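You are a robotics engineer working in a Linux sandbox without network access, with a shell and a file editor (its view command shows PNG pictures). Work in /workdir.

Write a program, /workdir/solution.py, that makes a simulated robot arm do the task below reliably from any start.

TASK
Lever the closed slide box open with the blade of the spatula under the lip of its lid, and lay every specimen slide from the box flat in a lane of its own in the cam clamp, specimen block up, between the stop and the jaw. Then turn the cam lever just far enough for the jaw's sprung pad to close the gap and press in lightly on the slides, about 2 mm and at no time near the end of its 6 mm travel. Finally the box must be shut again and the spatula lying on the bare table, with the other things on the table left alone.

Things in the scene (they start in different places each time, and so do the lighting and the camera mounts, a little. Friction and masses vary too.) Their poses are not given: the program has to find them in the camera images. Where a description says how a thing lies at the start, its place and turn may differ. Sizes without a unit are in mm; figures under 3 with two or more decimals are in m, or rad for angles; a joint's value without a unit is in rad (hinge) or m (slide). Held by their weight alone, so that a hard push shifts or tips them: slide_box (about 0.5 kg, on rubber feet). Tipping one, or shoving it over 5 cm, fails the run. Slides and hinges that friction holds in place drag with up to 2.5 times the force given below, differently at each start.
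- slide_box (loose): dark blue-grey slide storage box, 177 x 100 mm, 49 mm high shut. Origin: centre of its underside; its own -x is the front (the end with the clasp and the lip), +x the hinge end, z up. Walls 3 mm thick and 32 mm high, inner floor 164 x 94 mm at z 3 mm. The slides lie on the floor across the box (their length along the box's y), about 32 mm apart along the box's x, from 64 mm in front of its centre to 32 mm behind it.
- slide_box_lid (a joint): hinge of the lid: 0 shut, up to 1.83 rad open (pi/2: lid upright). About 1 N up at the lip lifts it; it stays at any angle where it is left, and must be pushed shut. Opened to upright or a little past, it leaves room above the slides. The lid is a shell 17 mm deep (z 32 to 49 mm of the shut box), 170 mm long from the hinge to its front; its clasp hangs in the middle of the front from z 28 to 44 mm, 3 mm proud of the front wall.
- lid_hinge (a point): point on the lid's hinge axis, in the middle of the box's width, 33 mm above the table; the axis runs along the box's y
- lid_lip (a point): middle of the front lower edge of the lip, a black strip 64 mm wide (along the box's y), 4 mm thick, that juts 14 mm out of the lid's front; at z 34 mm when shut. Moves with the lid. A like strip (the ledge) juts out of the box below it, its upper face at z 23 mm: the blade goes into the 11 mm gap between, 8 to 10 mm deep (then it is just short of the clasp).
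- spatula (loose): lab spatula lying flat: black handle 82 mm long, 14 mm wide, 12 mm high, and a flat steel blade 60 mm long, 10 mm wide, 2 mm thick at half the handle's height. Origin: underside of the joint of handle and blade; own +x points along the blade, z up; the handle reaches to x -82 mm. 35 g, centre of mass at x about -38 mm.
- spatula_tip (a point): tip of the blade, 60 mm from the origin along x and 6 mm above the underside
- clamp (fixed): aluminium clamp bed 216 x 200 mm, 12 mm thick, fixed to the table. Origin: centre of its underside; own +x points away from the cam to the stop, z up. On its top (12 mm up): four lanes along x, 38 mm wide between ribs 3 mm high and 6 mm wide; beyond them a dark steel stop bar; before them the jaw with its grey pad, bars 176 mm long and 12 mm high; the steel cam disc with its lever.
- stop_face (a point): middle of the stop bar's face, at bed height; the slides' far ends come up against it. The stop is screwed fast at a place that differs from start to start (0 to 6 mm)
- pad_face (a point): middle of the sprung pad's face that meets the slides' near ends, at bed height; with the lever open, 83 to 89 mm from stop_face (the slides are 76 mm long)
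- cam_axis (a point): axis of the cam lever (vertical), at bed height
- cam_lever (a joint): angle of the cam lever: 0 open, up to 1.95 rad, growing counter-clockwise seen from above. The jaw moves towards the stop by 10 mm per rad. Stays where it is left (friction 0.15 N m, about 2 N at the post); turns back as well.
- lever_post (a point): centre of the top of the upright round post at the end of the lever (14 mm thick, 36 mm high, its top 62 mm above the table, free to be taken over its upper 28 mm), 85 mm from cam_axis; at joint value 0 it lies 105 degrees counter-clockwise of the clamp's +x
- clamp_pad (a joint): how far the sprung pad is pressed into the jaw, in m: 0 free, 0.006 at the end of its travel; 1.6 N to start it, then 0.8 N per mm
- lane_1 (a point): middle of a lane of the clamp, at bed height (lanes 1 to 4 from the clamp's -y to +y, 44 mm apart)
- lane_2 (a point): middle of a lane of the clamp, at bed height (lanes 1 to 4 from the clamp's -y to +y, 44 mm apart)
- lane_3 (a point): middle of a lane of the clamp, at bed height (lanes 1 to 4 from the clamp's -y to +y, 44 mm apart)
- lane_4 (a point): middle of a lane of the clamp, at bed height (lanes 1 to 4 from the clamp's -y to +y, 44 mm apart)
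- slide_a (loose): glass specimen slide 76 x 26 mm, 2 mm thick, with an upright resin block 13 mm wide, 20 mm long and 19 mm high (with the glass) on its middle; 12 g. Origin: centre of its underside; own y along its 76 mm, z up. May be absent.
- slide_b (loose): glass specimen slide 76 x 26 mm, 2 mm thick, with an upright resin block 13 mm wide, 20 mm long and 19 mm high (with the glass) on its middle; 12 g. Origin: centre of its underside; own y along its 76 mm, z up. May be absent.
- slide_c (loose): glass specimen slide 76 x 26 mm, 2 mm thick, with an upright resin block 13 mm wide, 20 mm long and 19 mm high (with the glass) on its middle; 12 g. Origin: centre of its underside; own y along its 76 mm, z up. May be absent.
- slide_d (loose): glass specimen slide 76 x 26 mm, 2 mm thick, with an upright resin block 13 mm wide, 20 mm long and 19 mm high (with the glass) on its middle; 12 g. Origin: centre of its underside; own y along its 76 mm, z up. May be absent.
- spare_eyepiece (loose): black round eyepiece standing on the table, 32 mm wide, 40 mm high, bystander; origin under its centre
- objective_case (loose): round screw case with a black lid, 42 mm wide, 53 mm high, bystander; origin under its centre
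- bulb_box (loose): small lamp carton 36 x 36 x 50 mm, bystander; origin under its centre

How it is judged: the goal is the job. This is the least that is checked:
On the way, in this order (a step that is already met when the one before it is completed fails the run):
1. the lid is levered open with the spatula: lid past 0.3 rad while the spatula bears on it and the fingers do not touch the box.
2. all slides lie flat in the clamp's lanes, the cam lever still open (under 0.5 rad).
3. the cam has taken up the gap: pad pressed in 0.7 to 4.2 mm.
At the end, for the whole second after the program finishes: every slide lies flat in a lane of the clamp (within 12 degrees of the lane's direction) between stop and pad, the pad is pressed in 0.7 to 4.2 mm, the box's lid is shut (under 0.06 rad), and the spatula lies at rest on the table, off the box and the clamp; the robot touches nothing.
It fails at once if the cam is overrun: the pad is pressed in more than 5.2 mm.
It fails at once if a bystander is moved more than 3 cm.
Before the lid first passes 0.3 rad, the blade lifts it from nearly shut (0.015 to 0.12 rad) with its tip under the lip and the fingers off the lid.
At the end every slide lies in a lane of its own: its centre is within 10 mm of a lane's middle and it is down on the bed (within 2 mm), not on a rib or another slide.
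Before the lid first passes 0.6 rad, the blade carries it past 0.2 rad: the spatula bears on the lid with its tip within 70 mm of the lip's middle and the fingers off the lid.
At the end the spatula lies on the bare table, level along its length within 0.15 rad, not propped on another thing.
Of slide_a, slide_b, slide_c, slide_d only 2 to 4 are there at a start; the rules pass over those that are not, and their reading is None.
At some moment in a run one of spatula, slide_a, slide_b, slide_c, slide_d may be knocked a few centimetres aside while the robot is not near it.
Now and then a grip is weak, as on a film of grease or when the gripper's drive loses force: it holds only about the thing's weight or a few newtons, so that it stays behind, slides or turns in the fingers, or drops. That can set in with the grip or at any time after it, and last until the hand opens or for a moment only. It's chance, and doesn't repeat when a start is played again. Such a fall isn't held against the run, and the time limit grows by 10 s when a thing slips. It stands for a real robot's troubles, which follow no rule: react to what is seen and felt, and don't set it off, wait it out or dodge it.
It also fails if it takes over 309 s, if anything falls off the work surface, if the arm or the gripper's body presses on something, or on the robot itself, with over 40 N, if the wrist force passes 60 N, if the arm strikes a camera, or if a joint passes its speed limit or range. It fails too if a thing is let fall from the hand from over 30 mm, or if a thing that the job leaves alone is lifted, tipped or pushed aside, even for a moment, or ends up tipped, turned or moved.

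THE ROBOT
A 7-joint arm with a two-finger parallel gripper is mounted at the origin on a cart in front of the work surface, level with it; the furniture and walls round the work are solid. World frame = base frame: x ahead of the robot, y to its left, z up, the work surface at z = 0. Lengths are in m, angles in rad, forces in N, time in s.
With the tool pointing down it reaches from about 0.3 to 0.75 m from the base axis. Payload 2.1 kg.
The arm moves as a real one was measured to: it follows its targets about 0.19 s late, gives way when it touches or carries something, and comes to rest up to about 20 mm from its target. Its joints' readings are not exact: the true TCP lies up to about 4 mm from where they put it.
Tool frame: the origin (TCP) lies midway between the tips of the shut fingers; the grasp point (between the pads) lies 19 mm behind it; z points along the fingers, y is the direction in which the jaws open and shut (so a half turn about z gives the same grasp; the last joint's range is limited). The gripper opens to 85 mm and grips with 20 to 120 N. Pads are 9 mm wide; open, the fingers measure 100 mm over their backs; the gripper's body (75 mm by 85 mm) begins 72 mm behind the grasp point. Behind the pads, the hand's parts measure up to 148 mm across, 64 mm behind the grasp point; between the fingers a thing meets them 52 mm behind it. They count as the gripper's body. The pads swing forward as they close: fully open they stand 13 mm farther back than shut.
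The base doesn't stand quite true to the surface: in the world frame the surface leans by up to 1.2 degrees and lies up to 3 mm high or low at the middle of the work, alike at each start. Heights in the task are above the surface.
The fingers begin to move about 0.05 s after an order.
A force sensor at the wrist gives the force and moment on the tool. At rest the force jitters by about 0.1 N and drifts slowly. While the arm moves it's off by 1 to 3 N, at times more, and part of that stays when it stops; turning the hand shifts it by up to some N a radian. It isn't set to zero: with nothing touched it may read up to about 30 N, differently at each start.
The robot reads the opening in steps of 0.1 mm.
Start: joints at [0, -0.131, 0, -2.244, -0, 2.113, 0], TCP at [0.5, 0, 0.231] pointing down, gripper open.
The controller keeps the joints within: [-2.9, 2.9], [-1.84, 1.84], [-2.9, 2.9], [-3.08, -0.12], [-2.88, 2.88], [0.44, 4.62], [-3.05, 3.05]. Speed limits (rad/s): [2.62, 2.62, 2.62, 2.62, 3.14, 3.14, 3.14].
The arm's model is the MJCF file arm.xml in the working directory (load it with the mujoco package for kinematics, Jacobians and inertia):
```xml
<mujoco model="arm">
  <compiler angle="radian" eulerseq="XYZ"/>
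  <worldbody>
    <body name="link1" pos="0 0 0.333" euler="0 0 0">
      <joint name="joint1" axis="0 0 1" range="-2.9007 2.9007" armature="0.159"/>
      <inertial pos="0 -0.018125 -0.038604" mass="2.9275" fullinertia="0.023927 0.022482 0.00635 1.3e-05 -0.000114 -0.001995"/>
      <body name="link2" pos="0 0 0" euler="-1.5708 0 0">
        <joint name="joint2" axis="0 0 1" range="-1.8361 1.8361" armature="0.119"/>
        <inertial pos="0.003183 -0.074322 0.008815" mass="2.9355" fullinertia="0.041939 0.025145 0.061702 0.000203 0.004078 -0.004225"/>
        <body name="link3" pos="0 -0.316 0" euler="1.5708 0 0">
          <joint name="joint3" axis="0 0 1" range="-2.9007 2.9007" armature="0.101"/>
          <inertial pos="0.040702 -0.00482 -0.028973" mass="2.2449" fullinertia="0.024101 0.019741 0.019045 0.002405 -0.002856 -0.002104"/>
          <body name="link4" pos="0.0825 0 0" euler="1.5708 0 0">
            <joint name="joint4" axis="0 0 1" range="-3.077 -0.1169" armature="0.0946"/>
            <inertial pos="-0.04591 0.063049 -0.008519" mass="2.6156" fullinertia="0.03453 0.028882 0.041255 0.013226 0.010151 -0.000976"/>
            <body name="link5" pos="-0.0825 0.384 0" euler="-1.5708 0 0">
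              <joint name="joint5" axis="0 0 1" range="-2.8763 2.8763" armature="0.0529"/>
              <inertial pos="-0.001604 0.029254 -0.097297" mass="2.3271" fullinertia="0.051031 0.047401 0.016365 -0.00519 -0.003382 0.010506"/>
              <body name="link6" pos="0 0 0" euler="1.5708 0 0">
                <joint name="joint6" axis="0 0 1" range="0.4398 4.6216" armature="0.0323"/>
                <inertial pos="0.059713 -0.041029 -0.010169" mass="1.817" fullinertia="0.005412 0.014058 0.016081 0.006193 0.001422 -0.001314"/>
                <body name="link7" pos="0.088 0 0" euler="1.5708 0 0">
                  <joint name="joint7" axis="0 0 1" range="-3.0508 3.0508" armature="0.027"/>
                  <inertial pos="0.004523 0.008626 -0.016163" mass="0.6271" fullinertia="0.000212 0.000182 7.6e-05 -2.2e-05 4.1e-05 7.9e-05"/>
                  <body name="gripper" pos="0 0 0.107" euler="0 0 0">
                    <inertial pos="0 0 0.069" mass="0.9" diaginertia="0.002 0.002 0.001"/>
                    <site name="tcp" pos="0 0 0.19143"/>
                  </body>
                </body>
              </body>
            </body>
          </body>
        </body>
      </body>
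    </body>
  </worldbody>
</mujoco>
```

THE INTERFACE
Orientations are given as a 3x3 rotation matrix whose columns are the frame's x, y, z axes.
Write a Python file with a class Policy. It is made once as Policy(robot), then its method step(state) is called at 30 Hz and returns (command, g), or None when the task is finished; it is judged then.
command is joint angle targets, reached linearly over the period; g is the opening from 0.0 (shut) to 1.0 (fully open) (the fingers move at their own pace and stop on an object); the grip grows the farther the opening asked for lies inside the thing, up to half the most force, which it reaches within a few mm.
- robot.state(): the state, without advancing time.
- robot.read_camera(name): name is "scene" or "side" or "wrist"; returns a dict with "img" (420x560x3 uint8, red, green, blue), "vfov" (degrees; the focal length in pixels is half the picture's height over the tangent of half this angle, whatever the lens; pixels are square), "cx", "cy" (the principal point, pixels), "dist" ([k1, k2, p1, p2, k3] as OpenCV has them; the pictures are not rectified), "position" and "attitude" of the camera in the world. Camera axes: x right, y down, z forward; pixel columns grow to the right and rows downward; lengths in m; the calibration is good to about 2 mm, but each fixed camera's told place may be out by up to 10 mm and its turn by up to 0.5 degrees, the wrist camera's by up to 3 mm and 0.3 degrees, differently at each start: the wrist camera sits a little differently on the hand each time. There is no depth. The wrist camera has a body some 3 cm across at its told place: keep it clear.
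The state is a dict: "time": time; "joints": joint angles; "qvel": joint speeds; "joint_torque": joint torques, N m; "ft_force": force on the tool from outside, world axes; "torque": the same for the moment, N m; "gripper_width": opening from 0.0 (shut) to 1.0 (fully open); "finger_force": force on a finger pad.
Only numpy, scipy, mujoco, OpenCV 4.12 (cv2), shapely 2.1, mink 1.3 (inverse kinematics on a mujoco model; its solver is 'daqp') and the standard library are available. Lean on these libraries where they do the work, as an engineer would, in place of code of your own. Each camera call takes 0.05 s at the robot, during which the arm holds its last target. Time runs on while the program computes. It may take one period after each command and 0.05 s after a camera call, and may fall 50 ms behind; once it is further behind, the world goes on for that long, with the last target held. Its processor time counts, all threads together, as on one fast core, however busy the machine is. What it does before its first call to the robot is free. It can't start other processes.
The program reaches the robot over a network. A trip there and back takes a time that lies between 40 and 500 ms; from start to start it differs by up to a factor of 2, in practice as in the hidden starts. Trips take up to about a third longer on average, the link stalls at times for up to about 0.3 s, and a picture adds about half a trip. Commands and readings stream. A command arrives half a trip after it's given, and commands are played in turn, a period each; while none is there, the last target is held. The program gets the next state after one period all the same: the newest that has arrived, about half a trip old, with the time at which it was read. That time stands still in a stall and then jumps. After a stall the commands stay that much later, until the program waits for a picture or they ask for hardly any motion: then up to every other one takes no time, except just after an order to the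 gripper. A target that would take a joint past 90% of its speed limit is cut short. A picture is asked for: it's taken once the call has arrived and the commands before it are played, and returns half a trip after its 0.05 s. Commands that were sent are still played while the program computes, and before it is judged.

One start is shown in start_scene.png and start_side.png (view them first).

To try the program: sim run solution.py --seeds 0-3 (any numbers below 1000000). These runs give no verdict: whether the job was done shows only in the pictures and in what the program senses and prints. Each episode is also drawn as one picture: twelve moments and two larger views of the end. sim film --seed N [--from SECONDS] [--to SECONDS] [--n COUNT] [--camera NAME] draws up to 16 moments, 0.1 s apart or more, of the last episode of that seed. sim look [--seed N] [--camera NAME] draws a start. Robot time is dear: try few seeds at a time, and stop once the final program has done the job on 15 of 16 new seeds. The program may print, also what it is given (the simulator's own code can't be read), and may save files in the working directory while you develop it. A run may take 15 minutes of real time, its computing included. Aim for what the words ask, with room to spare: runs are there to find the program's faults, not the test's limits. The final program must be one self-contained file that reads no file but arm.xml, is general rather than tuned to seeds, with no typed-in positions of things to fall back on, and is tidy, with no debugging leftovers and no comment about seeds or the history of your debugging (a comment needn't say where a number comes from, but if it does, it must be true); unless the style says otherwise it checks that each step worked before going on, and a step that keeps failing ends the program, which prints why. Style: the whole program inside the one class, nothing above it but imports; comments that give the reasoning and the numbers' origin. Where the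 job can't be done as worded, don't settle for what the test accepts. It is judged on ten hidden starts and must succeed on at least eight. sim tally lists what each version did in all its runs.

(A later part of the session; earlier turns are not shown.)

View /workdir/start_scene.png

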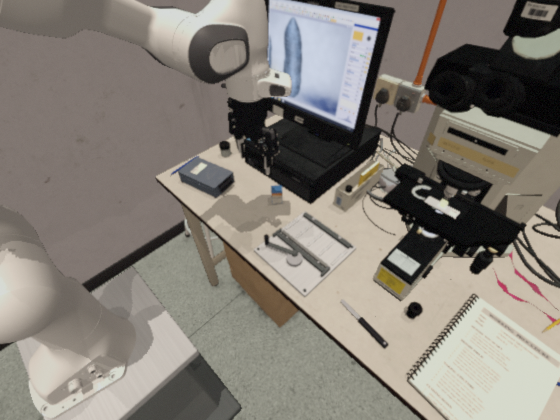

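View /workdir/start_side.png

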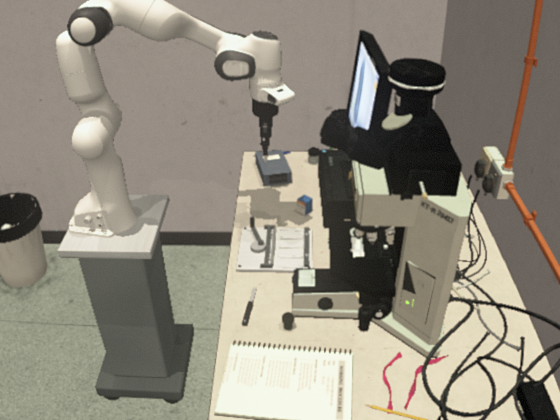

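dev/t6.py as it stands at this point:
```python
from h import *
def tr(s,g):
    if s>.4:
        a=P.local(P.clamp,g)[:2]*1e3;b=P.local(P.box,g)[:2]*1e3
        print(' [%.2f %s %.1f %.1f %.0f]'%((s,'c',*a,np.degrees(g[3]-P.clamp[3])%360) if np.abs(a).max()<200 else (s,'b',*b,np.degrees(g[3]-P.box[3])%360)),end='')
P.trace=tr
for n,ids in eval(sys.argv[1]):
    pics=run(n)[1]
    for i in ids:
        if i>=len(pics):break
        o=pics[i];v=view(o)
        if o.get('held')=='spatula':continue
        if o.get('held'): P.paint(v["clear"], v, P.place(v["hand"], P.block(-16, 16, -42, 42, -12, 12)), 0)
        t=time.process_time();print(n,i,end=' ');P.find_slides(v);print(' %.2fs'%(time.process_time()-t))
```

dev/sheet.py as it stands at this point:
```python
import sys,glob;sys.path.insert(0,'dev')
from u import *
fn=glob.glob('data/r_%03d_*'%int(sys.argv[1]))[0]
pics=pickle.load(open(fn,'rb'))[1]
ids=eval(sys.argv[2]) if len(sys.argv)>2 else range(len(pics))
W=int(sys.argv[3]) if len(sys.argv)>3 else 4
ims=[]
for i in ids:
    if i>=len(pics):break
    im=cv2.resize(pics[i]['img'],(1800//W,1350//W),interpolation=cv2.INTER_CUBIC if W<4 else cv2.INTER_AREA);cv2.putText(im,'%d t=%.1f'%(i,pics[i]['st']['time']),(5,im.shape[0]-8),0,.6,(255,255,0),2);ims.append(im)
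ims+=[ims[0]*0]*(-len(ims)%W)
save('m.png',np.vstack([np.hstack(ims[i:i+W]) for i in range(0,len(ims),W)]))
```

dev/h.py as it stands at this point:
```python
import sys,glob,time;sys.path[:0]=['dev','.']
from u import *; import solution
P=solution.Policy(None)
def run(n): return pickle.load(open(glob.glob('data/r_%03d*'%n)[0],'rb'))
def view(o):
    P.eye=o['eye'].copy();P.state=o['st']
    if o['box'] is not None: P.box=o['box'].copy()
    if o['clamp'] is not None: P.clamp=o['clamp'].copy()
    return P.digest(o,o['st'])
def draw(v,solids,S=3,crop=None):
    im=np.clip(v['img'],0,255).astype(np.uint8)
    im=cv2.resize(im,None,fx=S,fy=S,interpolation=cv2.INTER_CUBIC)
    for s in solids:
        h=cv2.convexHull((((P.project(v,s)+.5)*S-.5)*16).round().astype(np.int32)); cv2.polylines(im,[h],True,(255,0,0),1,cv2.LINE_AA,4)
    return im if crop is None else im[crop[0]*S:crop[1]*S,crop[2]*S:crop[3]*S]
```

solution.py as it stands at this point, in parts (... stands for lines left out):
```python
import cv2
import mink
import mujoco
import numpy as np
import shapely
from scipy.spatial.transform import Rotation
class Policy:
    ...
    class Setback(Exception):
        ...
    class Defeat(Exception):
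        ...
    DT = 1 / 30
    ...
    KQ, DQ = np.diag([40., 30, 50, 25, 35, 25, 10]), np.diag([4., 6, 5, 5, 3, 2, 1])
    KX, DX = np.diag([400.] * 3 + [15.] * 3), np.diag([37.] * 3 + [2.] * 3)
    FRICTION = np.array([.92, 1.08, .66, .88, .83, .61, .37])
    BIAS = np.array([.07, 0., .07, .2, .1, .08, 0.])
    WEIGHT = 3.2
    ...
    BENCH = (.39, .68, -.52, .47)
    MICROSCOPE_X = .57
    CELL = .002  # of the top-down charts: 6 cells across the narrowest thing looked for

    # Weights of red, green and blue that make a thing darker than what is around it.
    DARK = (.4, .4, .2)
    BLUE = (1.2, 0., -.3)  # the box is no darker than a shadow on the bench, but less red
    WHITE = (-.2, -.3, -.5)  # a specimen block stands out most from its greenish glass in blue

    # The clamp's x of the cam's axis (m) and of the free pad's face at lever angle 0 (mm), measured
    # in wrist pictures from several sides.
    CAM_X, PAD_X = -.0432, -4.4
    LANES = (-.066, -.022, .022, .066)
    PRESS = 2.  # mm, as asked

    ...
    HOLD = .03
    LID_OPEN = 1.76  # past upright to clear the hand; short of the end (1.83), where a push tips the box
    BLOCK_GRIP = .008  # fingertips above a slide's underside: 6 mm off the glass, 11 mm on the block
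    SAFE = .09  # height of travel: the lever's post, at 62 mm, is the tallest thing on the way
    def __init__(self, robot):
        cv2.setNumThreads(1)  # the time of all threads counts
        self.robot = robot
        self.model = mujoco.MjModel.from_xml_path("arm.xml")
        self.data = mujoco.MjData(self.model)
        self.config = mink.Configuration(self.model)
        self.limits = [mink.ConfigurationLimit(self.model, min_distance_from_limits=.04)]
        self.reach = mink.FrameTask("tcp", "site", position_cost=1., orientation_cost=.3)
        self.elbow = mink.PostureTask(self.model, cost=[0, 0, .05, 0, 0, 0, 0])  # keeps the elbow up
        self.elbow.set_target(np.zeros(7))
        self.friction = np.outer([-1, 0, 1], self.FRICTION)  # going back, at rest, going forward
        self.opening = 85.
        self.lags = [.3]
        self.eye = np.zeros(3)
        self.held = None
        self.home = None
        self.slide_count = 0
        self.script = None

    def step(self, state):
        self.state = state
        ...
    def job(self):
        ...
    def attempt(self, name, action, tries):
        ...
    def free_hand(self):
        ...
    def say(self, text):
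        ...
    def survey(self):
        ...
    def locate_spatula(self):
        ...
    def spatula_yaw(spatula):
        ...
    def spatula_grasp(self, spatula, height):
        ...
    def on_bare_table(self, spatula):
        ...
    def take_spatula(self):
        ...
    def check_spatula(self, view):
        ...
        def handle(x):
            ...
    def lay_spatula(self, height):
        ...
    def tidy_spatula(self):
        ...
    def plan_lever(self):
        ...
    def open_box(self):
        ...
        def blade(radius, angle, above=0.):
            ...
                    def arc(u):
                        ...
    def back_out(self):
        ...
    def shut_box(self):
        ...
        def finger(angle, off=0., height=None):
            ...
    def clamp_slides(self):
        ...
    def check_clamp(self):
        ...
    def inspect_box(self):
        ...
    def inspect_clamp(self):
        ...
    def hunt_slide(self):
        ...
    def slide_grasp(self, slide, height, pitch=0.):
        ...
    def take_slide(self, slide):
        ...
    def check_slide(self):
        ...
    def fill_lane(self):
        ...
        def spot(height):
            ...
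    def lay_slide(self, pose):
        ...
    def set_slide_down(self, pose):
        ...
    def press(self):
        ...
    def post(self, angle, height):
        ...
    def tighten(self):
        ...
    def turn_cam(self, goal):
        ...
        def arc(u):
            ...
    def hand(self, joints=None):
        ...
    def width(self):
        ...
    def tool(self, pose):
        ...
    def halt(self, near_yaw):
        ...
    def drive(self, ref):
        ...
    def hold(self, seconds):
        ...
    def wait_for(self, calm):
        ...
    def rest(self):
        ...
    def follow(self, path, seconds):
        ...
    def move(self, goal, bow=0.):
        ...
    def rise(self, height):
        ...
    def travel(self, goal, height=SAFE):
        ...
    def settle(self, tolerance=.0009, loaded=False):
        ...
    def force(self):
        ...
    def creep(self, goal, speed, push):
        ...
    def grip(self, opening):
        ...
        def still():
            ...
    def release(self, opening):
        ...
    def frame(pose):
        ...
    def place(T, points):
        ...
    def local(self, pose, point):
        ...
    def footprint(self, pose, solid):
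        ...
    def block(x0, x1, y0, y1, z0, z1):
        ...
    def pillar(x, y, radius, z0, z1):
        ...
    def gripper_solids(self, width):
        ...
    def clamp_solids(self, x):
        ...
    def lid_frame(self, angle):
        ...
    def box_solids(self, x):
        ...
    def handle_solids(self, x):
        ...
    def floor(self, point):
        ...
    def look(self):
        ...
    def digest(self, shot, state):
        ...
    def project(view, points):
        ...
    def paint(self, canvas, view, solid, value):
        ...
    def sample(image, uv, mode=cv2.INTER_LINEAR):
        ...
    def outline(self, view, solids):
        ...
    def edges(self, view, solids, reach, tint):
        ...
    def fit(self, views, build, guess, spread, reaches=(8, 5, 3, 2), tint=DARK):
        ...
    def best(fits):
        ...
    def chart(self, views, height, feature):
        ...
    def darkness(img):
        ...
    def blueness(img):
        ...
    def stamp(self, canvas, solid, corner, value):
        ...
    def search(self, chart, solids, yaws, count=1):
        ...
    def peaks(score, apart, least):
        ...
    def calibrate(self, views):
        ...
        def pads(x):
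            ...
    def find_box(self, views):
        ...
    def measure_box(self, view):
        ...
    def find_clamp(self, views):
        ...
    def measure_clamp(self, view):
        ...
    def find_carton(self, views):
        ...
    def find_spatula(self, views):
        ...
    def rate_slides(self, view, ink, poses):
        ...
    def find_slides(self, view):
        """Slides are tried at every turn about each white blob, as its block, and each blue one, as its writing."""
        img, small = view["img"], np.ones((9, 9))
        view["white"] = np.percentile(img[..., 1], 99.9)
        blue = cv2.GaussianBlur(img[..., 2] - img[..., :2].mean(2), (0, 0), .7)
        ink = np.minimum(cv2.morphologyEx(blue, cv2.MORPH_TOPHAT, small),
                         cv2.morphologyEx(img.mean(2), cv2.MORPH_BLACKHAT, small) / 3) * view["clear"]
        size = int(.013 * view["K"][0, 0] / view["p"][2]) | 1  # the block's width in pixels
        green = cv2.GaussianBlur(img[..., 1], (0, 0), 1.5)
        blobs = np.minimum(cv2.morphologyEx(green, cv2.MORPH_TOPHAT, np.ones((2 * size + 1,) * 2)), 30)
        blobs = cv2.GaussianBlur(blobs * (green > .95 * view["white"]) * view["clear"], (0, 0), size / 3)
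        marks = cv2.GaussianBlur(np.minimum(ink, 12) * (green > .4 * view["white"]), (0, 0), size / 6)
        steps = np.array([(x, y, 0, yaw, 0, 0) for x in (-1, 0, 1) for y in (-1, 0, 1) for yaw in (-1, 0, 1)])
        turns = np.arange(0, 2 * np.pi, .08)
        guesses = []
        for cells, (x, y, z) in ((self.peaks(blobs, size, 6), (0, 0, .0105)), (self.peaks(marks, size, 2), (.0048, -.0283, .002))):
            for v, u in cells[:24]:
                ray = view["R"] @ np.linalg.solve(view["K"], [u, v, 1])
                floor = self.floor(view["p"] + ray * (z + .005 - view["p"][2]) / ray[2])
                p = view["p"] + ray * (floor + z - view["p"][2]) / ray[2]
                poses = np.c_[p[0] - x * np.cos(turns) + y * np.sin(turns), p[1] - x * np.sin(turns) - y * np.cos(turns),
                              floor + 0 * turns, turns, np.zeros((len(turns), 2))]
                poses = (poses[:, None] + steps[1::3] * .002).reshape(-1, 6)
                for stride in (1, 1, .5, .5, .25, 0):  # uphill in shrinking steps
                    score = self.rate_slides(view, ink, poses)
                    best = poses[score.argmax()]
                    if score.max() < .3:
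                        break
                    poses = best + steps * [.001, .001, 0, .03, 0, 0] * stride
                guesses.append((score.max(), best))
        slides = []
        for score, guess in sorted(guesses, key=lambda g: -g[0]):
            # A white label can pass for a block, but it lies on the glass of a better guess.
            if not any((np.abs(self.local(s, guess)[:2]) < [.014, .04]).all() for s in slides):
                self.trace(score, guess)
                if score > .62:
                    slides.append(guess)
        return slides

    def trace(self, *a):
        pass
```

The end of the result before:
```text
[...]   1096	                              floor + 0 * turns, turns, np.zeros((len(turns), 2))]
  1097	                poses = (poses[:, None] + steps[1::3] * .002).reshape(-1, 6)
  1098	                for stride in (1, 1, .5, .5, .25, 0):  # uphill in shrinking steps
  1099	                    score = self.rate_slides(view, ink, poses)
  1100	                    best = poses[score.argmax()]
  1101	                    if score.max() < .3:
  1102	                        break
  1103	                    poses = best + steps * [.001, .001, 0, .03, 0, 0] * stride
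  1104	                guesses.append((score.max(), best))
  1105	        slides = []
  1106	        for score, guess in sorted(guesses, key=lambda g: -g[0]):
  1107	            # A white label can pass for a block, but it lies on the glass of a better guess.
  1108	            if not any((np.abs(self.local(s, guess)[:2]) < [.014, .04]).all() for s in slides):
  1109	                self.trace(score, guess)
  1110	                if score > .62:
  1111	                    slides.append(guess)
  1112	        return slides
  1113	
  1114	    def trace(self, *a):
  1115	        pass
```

```bash
cd /workdir && python dev/t6.py '(2,range(14,30)),(4,range(12,32))' 2>&1 | cut -c1-260; python dev/sheet.py 4 'range(12,24)' 3
```

View /workdir/m.png

```text
2 14  [0.80 b 29.3 -2.9 355] [0.79 b -64.8 -2.0 14] 0.40s
2 15  [0.80 b 28.0 -2.7 358] [0.78 b -64.3 -2.4 14] [0.41 b 143.0 130.7 339] 0.46s
2 16  [0.40 b -796.8 -180.7 329] 0.39s
2 17  [0.44 c 73.4 71.7 53] [0.40 c 73.4 76.6 55] 0.49s
2 18  [0.82 b -11.8 1.0 25] [0.72 b 30.3 -2.1 1] 0.29s
2 19  [0.86 b -11.5 0.9 26] [0.49 b 61.4 -15.6 356] [0.40 b 53.3 -56.6 260] 0.17s
2 20  [0.60 b -169.0 16.1 260] [0.46 b -148.4 53.8 320] 0.24s
2 21  [0.57 c 41.0 -63.0 57] [0.57 c 40.7 -66.6 66] 0.20s
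2 22  [0.82 c 44.6 -71.5 99] 0.20s
2 23  [0.82 b -11.9 1.0 25] 0.13s
2 24  [0.83 c 44.2 -65.6 88] 0.18s
2 25  [0.73 c 45.4 -65.0 88] 0.21s
2 26  [0.55 c -67.8 -32.2 175] [0.53 c -70.2 96.4 273] [0.51 c -94.9 55.4 285] [0.50 c -95.6 50.3 285] [0.46 c -72.1 89.1 259] [0.45 c -68.5 89.2 105] [0.43 c -79.7 24.2 8] [0.41 c 42.9 97.2 91] 0.33s
2 27  [0.77 c 44.1 -65.6 90] 0.20s
2 28  [0.70 b -9.5 0.1 38] [0.42 b 160.0 95.8 302] [0.42 b 161.1 92.8 296] 0.33s
2 29  [0.62 b 31.0 -10.6 124] [0.49 b 26.8 17.5 55] 0.24s
4 12  [0.98 b -50.7 10.2 1] [0.97 b -25.8 4.5 360] [0.90 b -0.3 4.4 5] [0.85 b 30.6 4.1 9] 0.32s
4 13  0.11s
4 14  0.04s
4 15  [0.88 c 37.4 -63.1 90] 0.13s
4 16  [0.97 b -25.5 5.0 0] [0.90 b 0.1 4.0 5] [0.85 b 33.2 5.0 1] 0.22s
4 17  [0.86 c 37.7 -62.6 90] 0.12s
4 18  [0.93 c 37.5 -63.4 91] 0.10s
4 19  [0.95 c 37.4 -20.9 90] [0.87 c 37.4 -63.1 90] 0.18s
4 20  [0.88 b 0.6 4.0 6] [0.84 b 33.0 4.8 1] 0.17s
4 21  [0.96 c 37.6 -21.0 88] [0.86 c 37.7 -62.8 91] 0.17s
4 22  [0.99 c 38.6 -62.2 90] [0.95 c 38.0 -21.4 89] 0.11s
4 23  [0.95 c 37.4 -21.0 89] [0.89 c 37.1 21.5 90] [0.86 c 37.4 -63.4 91] 0.22s
4 24  [0.85 b 33.1 4.6 1] 0.17s
4 25  [0.92 c 37.5 -20.8 87] [0.88 c 37.5 -62.5 90] [0.86 c 37.3 22.0 94] 0.22s
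4 26  [0.99 c 38.7 -19.8 89] [0.92 c 37.9 23.8 90] [0.86 c 37.8 -61.9 89] [0.44 c 69.5 64.1 73] 0.20s
4 27  [0.95 c 36.9 -21.3 88] [0.86 c 37.3 -63.6 91] [0.84 c 36.8 66.0 89] [0.84 c 36.6 21.3 93] 0.27s
4 28  [0.97 c 38.2 24.4 90] [0.91 c 37.8 65.7 91] [0.52 c 69.0 81.6 98] 0.24s
4 29  [0.93 c 37.5 -20.7 89] [0.86 c 37.4 -62.4 90] [0.85 c 37.0 22.1 91] 0.24s
4 30  [0.99 c 38.7 -20.0 89] [0.86 c 38.3 -59.8 84] [0.85 c 38.4 22.5 95] 0.22s
4 31  [0.95 c 36.9 -21.7 89] [0.87 c 37.3 -63.4 91] [0.86 c 37.1 21.1 91] [0.80 c 37.1 66.0 89] 0.27s
```

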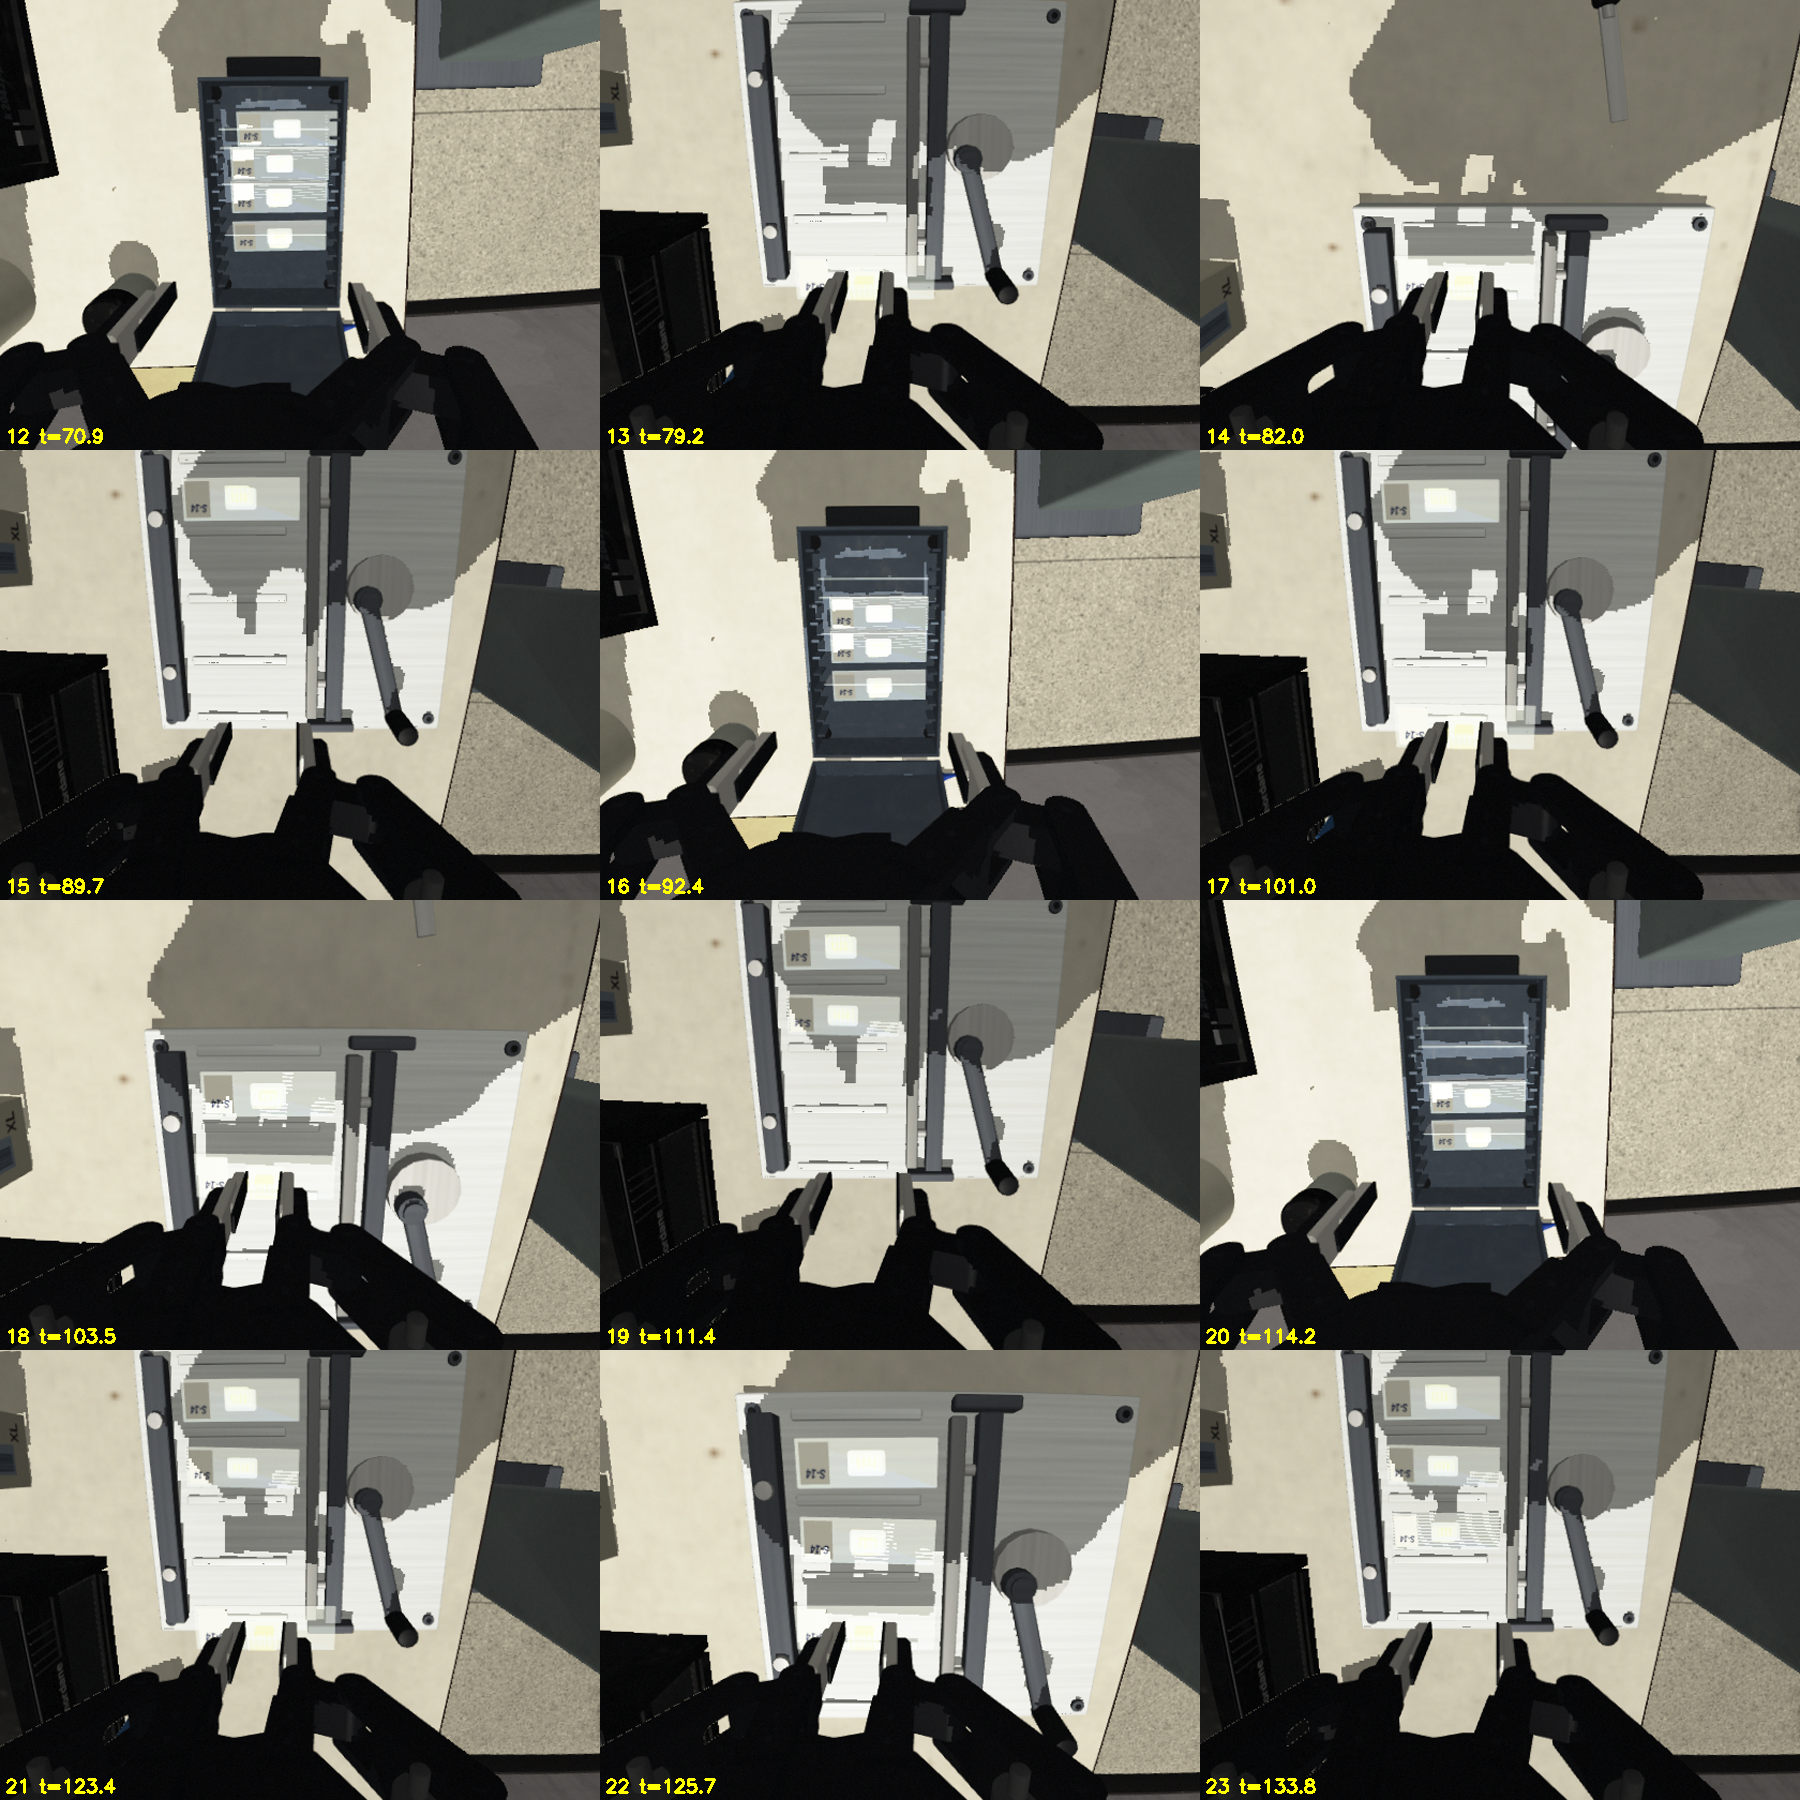

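```bash
cd /workdir && cat > dev/t7.py <<'E'
from h import *
import itertools
def fmt(g):
    a=P.local(P.clamp,g)[:2]*1e3;b=P.local(P.box,g)[:2]*1e3
    return '%6.1f %6.1f %4.0f'%((*a,(np.degrees(g[3]-P.clamp[3])+90)%180-90) if np.abs(a).max()<200 else (*b,(np.degrees(g[3]-P.box[3])+90)%180-90))
keep={}
r0=P.rate_slides
def rs(v,ink,p): keep['ink']=ink; return r0(v,ink,p)
P.rate_slides=rs
grid=np.array([(x,y,0,a,0,0) for x in range(-3,4) for y in range(-3,4) for a in range(-6,7)])*[.001,.001,0,.03,0,0]
for n,ids in eval(sys.argv[1]):
    pics=run(n)[1]
    for i in ids:
        if i>=len(pics):break
        o=pics[i];v=view(o)
        if o.get('held')=='spatula':continue
        if o.get('held'): P.paint(v["clear"], v, P.place(v["hand"], P.block(-16, 16, -42, 42, -12, 12)), 0)
        for g in sorted(P.find_slides(v),key=lambda g:g[1]):
            s0=r0(v,keep['ink'],g[None])[0]
            ps=g+grid; sc=r0(v,keep['ink'],ps); w=np.exp((sc-sc.max())/.02); d=w@ps/w.sum()
            glass=lambda x:[P.place(P.frame(x),P.block(-13,13,-38,38,1,2))]
            blk=lambda x:[P.place(P.frame(x),P.block(-6.2,6.2,-9.7,9.7,3,19))]
            a,ga,sa=P.fit([v],glass,d,[.002,.002,0,.05,0,0],(4,3,2),None)
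            b,gb,sb=P.fit([v],blk,d,[.002,.002,0,.02,0,0],(4,3,2),P.WHITE)
            print(n,i,'%.2f'%s0,fmt(g),'| %.2f'%sc.max(),fmt(d),'| %.2f'%(ga[0]/max(sa[0],1)),fmt(a),'| %.2f'%(gb[0]/max(sb[0],1)),fmt(b))
E
python dev/t7.py '(2,range(14,30)),(4,range(12,32))'
```

```text
2 14 0.79  -64.8   -2.0   14 | 0.79  -64.1   -2.1   12 | 0.47  -64.9   -2.8    9 | 0.43  -63.8   -2.4   12
2 14 0.80   29.3   -2.9   -5 | 0.80   29.3   -2.9   -4 | 0.98   27.5   -3.8   -2 | 0.91   29.3   -3.2   -4
2 15 0.78  -64.3   -2.4   14 | 0.78  -64.2   -2.3   14 | 0.47  -64.0   -1.9   10 | 0.52  -65.6   -2.5   14
2 15 0.80   28.0   -2.7   -2 | 0.80   28.0   -2.9   -2 | 0.98   27.5   -3.6   -2 | 0.90   27.9   -2.9   -2
2 18 0.82  -11.8    1.0   25 | 0.82  -11.8    1.0   25 | 0.97  -10.7    0.5   25 | 0.60  -12.0    0.3   25
2 18 0.72   30.3   -2.1    1 | 0.72   29.1   -2.5    3 | 1.00   31.0   -3.8   -1 | 0.60   30.4   -3.1    3
2 19 0.86  -11.5    0.9   26 | 0.86  -11.6    0.9   26 | 0.98  -10.7    0.4   25 | 0.55  -11.6    0.6   26
2 22 0.82   44.6  -71.5  -81 | 0.84   44.5  -70.7  -83 | 0.53   45.2  -69.3  -83 | 0.45   43.7  -68.2  -83
2 23 0.82  -11.9    1.0   25 | 0.82  -11.9    1.0   25 | 0.98  -10.7    0.5   25 | 0.60  -12.0    0.3   25
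2 24 0.83   44.2  -65.6   88 | 0.83   44.2  -65.5   87 | 0.74   46.9  -66.6   89 | 0.40   44.0  -65.4   87
2 25 0.73   45.4  -65.0   88 | 0.73   45.3  -64.8   88 | 0.72   46.1  -66.1   90 | 0.56   45.2  -65.1   88
2 27 0.77   44.1  -65.6   90 | 0.77   44.2  -64.7   88 | 0.81   46.5  -66.0   90 | 0.37   43.7  -64.4   88
2 28 0.70   -9.5    0.1   38 | 0.70   -9.4   -0.0   39 | 0.34  -10.4    0.8   36 | 0.59  -11.2   -0.9   38
2 29 0.62   31.0  -10.6  -56 | 0.62   30.7  -10.0  -58 | 0.16   31.4  -10.3  -58 | 0.08   31.5   -9.0  -58
4 12 0.98  -50.7   10.2    1 | 0.98  -51.0   10.2    1 | 0.96  -51.4    9.9    1 | 1.00  -51.5   10.4    1
4 12 0.97  -25.8    4.5   -0 | 0.97  -25.9    4.6    0 | 0.79  -24.9    4.1   -0 | 0.71  -25.5    4.9    0
4 12 0.90   -0.3    4.4    5 | 0.90   -0.7    4.3    6 | 0.76    1.2    3.3    2 | 0.64   -0.2    4.1    6
4 12 0.85   30.6    4.1    9 | 0.85   30.7    4.1    9 | 0.44   31.7    3.5    7 | 0.59   32.9    4.3    9
4 15 0.88   37.4  -63.1  -90 | 0.88   37.3  -63.0   89 | 0.99   38.8  -64.2   90 | 0.43   36.4  -62.3   89
4 16 0.97  -25.5    5.0    0 | 0.97  -25.5    4.7    1 | 0.88  -24.6    4.0    0 | 0.64  -25.0    4.7    1
4 16 0.90    0.1    4.0    5 | 0.90   -0.7    4.0    6 | 0.81    1.5    3.4    1 | 0.71    0.0    3.9    6
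4 16 0.85   33.2    5.0    1 | 0.85   32.0    4.5    5 | 1.00   34.1    3.4    1 | 0.68   34.1    4.1    5
4 17 0.86   37.7  -62.6  -90 | 0.86   37.4  -62.4   89 | 0.97   39.1  -63.9   90 | 0.43   36.5  -61.6   89
4 18 0.93   37.5  -63.4  -89 | 0.93   37.5  -63.4  -89 | 0.95   39.2  -62.8  -90 | 0.60   37.4  -63.1  -89
4 19 0.87   37.4  -63.1  -90 | 0.87   37.2  -63.0   89 | 0.98   38.9  -64.2   90 | 0.46   36.4  -62.3   89
4 19 0.95   37.4  -20.9   90 | 0.95   37.1  -21.0   89 | 0.92   38.9  -21.6   88 | 0.76   36.6  -21.0   89
4 20 0.88    0.6    4.0    6 | 0.88    0.3    4.0    5 | 0.53    0.5    3.1    6 | 0.68    0.9    3.9    5
4 20 0.84   33.0    4.8    1 | 0.85   31.1    4.1    8 | 0.55   31.6    3.4    7 | 0.66   33.7    4.2    8
4 21 0.86   37.7  -62.8  -89 | 0.86   37.4  -62.6   89 | 0.98   39.0  -63.8   90 | 0.43   36.5  -61.8   90
4 21 0.96   37.6  -21.0   88 | 0.96   37.5  -21.0   88 | 0.91   39.0  -21.2   88 | 0.76   36.6  -20.7   88
4 22 0.99   38.6  -62.2  -90 | 0.99   38.2  -62.3  -90 | 1.00   39.3  -62.7  -90 | 0.76   38.9  -62.1  -90
4 22 0.95   38.0  -21.4   89 | 0.95   38.0  -21.4   89 | 0.92   39.4  -20.2   89 | 0.68   37.7  -20.6   89
4 23 0.86   37.4  -63.4  -89 | 0.86   37.2  -63.2  -90 | 0.97   38.9  -64.4   90 | 0.43   36.3  -62.4  -90
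4 23 0.95   37.4  -21.0   89 | 0.95   37.1  -21.0   89 | 0.81   37.1  -21.6   88 | 0.76   36.5  -21.1   89
4 23 0.89   37.1   21.5  -90 | 0.89   37.0   21.5  -90 | 0.54   36.9   22.3  -89 | 0.59   36.2   22.6  -90
4 24 0.85   33.1    4.6    1 | 0.85   31.6    4.2    6 | 1.00   34.1    3.4    1 | 0.66   33.8    4.2    6
4 25 0.88   37.5  -62.5  -90 | 0.88   37.4  -62.4   90 | 0.98   39.0  -63.6   90 | 0.41   36.4  -61.7   90
4 25 0.92   37.5  -20.8   87 | 0.92   37.3  -20.8   88 | 0.97   39.0  -21.2   88 | 0.74   36.5  -20.8   88
4 25 0.86   37.3   22.0  -86 | 0.86   37.3   21.8  -87 | 0.65   37.3   22.1  -88 | 0.45   36.4   21.3  -87
4 26 0.86   37.8  -61.9   89 | 0.86   37.9  -60.8   87 | 0.54   39.2  -60.5   86 | 0.58   37.5  -62.3   88
4 26 0.99   38.7  -19.8   89 | 0.99   38.4  -19.8   89 | 1.00   39.4  -20.3   88 | 0.74   39.0  -19.5   89
4 26 0.92   37.9   23.8  -90 | 0.92   37.8   23.7  -90 | 0.87   39.3   24.3   90 | 0.61   38.2   24.0  -90
4 27 0.86   37.3  -63.6  -89 | 0.86   37.1  -63.4   90 | 0.98   38.8  -64.6   90 | 0.43   36.2  -62.4   90
4 27 0.95   36.9  -21.3   88 | 0.95   36.9  -21.3   89 | 0.79   37.0  -21.9   88 | 0.76   36.4  -21.5   89
4 27 0.84   36.6   21.3  -87 | 0.84   36.6   21.2  -87 | 0.64   36.6   22.1  -89 | 0.72   36.2   22.0  -87
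4 27 0.84   36.8   66.0   89 | 0.84   36.7   66.0   89 | 0.74   36.8   64.8  -90 | 0.77   37.7   65.0   89
4 28 0.97   38.2   24.4   90 | 0.97   38.2   24.4   90 | 1.00   39.1   22.9   90 | 0.56   38.0   25.0   90
4 28 0.91   37.8   65.7  -89 | 0.91   37.6   65.9  -89 | 0.82   38.6   65.8   90 | 0.72   37.4   65.9  -89
4 29 0.86   37.4  -62.4  -90 | 0.86   37.3  -62.2   89 | 0.98   38.9  -63.7   90 | 0.41   36.4  -61.7   89
4 29 0.93   37.5  -20.7   89 | 0.93   37.3  -20.7   89 | 0.91   39.0  -21.2   88 | 0.76   36.6  -20.7   88
4 29 0.85   37.0   22.1  -89 | 0.85   37.0   22.0  -88 | 0.58   37.1   23.7   90 | 0.50   36.3   21.6  -88
4 30 0.86   38.3  -59.8   84 | 0.86   38.3  -59.4   84 | 0.55   39.2  -60.3   86 | 0.48   38.8  -62.1   85
4 30 0.99   38.7  -20.0   89 | 0.99   38.3  -19.7   89 | 1.00   39.4  -20.2   89 | 0.71   39.0  -19.4   88
4 30 0.85   38.4   22.5  -85 | 0.85   38.1   22.5  -86 | 0.72   39.2   24.3  -90 | 0.54   37.1   23.5  -86
4 31 0.87   37.3  -63.4  -89 | 0.87   37.2  -63.3   90 | 0.99   38.8  -64.5   90 | 0.41   36.2  -62.5  -90
4 31 0.95   36.9  -21.7   89 | 0.95   36.8  -21.6   88 | 0.81   36.9  -21.9   88 | 0.74   36.3  -21.4   88
4 31 0.86   37.1   21.1  -89 | 0.86   36.9   21.1  -89 | 0.61   36.5   22.0  -89 | 0.52   38.3   21.9  -89
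4 31 0.80   37.1   66.0   89 | 0.80   37.2   65.4  -89 | 0.56   37.9   64.9  -89 | 0.68   36.5   65.8  -89
```

```bash
cd /workdir && python - <<'E'
import re
s=open('solution.py').read()
s=s.replace("-28.3 + y","-27 + y").replace("(.0048, -.0283, .002)","(.0048, -.027, .002)")
old=s[s.index("        slides = []\n        for score, guess in sorted(guesses"):]
new='''        slides = []
        for score, guess in sorted(guesses, key=lambda g: -g[0]):
            # A white label can pass for a block, but it lies on the glass of a better guess.
            # In wrist pictures slides scored 0.7 and more, anything else 0.6 at most.
            if score > .64 and not any((np.abs(self.local(s, guess)[:2]) < [.014, .04]).all() for s in slides):
                slides.append(self.refine_slide(view, guess))
                self.scores.append(score)
        return slides

    def refine_slide(self, view, guess):
        """The writing pins one end of a slide only, so its glass is fitted from several turns about it."""
        def glass(x):
            return [self.place(self.frame(x), self.block(-13, 13, -38, 38, 1, 2))]
        starts = [np.r_[self.place(self.frame(guess), [-.027 * turn, 0, 0]), guess[3] + turn, 0, 0] for turn in (-.12, 0, .12)]
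        pose, good, seen = self.best(self.fit([view], glass, s, [.002, .002, 0, .05, 0, 0], (4, 3, 2), None) for s in starts)
        return pose if good.sum() > .6 * seen.sum() else guess
'''
s=s.replace(old,new)
s=s.replace("        self.script = None\n\n","        self.script = None\n        self.scores = []\n\n")
s=s.replace("    WHITE = (-.2, -.3, -.5)  # a specimen block stands out most from its greenish glass in blue\n","")
open('solution.py','w').write(s)
E
cat > dev/t7.py <<'E'
from h import *
def fmt(g):
    a=P.local(P.clamp,g)[:2]*1e3;b=P.local(P.box,g)[:2]*1e3
    return '%5.1f %5.1f %3.0f'%((*a,(np.degrees(g[3]-P.clamp[3]))%180) if np.abs(a).max()<200 else (*b,(np.degrees(g[3]-P.box[3])+90)%180-90))
for n,ids in eval(sys.argv[1]):
    pics=run(n)[1]
    for i in ids:
        if i>=len(pics):break
        o=pics[i];v=view(o)
        if o.get('held')=='spatula':continue
        if o.get('held'): P.paint(v["clear"], v, P.place(v["hand"], P.block(-16, 16, -42, 42, -12, 12)), 0)
        P.scores=[];t=time.process_time();sl=P.find_slides(v)
        print(n,i,'%.2fs'%(time.process_time()-t),*['[%.2f %s]'%(s,fmt(g)) for s,g in sorted(zip(P.scores,sl),key=lambda a:a[1][1])])
E
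python dev/t7.py '(2,range(14,30)),(4,range(12,50))'
```

```text
2 14 0.37s [0.79 -64.8  -2.2  14] [0.80  27.5  -3.8  -2]
2 15 0.40s [0.77 -62.4  -2.6  -0] [0.79  27.5  -3.7  -2]
2 16 0.29s
2 17 0.30s
2 18 0.20s [0.77 -10.6   0.4  24] [0.68  31.0  -3.8  -1]
2 19 0.17s [0.80 -10.7   0.4  25]
2 20 0.23s
2 21 0.20s
2 22 0.25s [0.78  45.8 -67.0  90]
2 23 0.15s [0.76 -10.7   0.5  25]
2 24 0.19s [0.70  46.9 -66.6  89]
2 25 0.21s [0.71  46.1 -66.4  90]
2 26 0.29s
2 27 0.18s [0.69  46.5 -66.0  90]
2 28 0.31s [0.66 -13.3  -1.1  49]
2 29 0.22s
4 12 0.32s [0.98 -51.4   9.9   1] [0.97 -24.9   4.1  -0] [0.87   1.2   3.3   1] [0.81  34.2   3.5   1]
4 13 0.09s
4 14 0.04s
4 15 0.13s [0.86  38.8 -64.2  90]
4 16 0.24s [0.97 -24.6   3.9   0] [0.89   1.6   3.4   1] [0.84  34.1   3.4   1]
4 17 0.12s [0.85  39.1 -63.9  90]
4 18 0.11s [0.92  39.2 -62.8  90]
4 19 0.19s [0.83  38.9 -64.2  90] [0.94  37.2 -21.6  88]
4 20 0.18s [0.87   2.4   3.4   1] [0.83  34.2   3.4   1]
4 21 0.18s [0.84  39.0 -63.8  90] [0.92  39.0 -21.2  88]
4 22 0.13s [0.99  39.3 -62.7  90] [0.84  39.4 -20.2  88]
4 23 0.23s [0.80  38.9 -64.4  90] [0.94  37.1 -21.6  88] [0.85  37.1  21.5  90]
4 24 0.16s [0.85  34.1   3.4   1]
4 25 0.23s [0.83  39.0 -63.6  90] [0.89  39.0 -21.2  88] [0.81  38.8  23.3  90]
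4 26 0.20s [0.86  39.3 -62.8  90] [0.99  39.4 -20.3  88] [0.89  39.3  24.3  90]
4 27 0.28s [0.82  38.8 -64.6  90] [0.93  37.0 -21.9  88] [0.81  36.6  22.0  91] [0.82  37.0  64.8  90]
4 28 0.25s [0.96  39.1  22.9  90] [0.91  38.6  65.8  90]
4 29 0.21s [0.82  38.9 -63.7  90] [0.90  39.0 -21.2  88] [0.82  39.1  23.3  89]
4 30 0.21s [0.87  39.3 -62.8  90] [0.99  39.4 -20.2  89] [0.91  39.3  24.4  90]
4 31 0.28s [0.81  38.8 -64.5  90] [0.94  37.0 -21.9  88] [0.71  38.6  22.0  92] [0.68  39.3  66.0  90]
4 32 0.31s [0.85  39.1 -21.7  88] [0.92  39.1  23.1  90] [0.84  39.5  65.8  91]
4 33 0.29s [0.80  39.0 -63.7  90] [0.94  37.2 -21.1  88] [0.78  36.8  23.1  91] [0.75  39.5  66.5  88]
4 34 0.40s [0.83  39.4 -64.7  90] [0.69  40.0 -22.1  88] [0.77  39.2  23.2  88] [0.74  42.2  65.9  90]
4 35 0.28s [0.84  38.9 -63.6  90] [0.92  37.3 -21.1  88] [0.70  38.8  23.0  91] [0.78  42.3  71.2  85]
4 36 0.37s [0.84  38.8 -22.0  88] [0.92  38.8  22.9  90] [0.85  40.8  65.9  88]
4 37 0.23s [0.85  38.9 -63.7  90] [0.89  39.1 -21.2  88] [0.81  37.3  23.3  90]
4 38 0.22s [0.84  39.3 -63.0  90] [0.99  39.4 -20.3  88] [0.89  39.3  24.4  90]
4 39 0.28s [0.82  38.8 -64.4  90] [0.92  38.8 -21.9  88] [0.73  38.4  22.6  91] [0.77  37.3  65.9  88]
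4 40 0.31s [0.85  39.1 -21.6  88] [0.93  39.0  23.1  90] [0.84  39.1  66.6  91]
4 41 0.27s [0.85  38.8 -63.5  90] [0.91  37.1 -21.0  88] [0.80  37.3  21.8  91] [0.74  37.1  67.0  88]
4 42 0.14s
4 43 0.26s
4 44 0.20s [0.76  38.1  66.9  89]
4 45 0.32s [0.71  34.2 -64.7  90] [0.77  34.2 -22.0  88] [0.78  37.2  22.1  89] [0.75  37.9  65.3  94]
4 46 0.22s [0.94  39.0  23.1  90] [0.89  39.5  67.6  90]
4 47 0.21s [0.83  38.9 -63.6  90] [0.89  39.1 -21.1  88] [0.81  37.2  23.4  90]
4 48 0.21s [0.88  39.3 -62.9  90] [0.99  39.4 -20.3  88] [0.89  39.3  24.3  90]
4 49 0.28s [0.81  38.8 -64.4  90] [0.93  38.8 -21.9  88] [0.71  36.8  22.6  90] [0.72  37.2  66.0  90]
```

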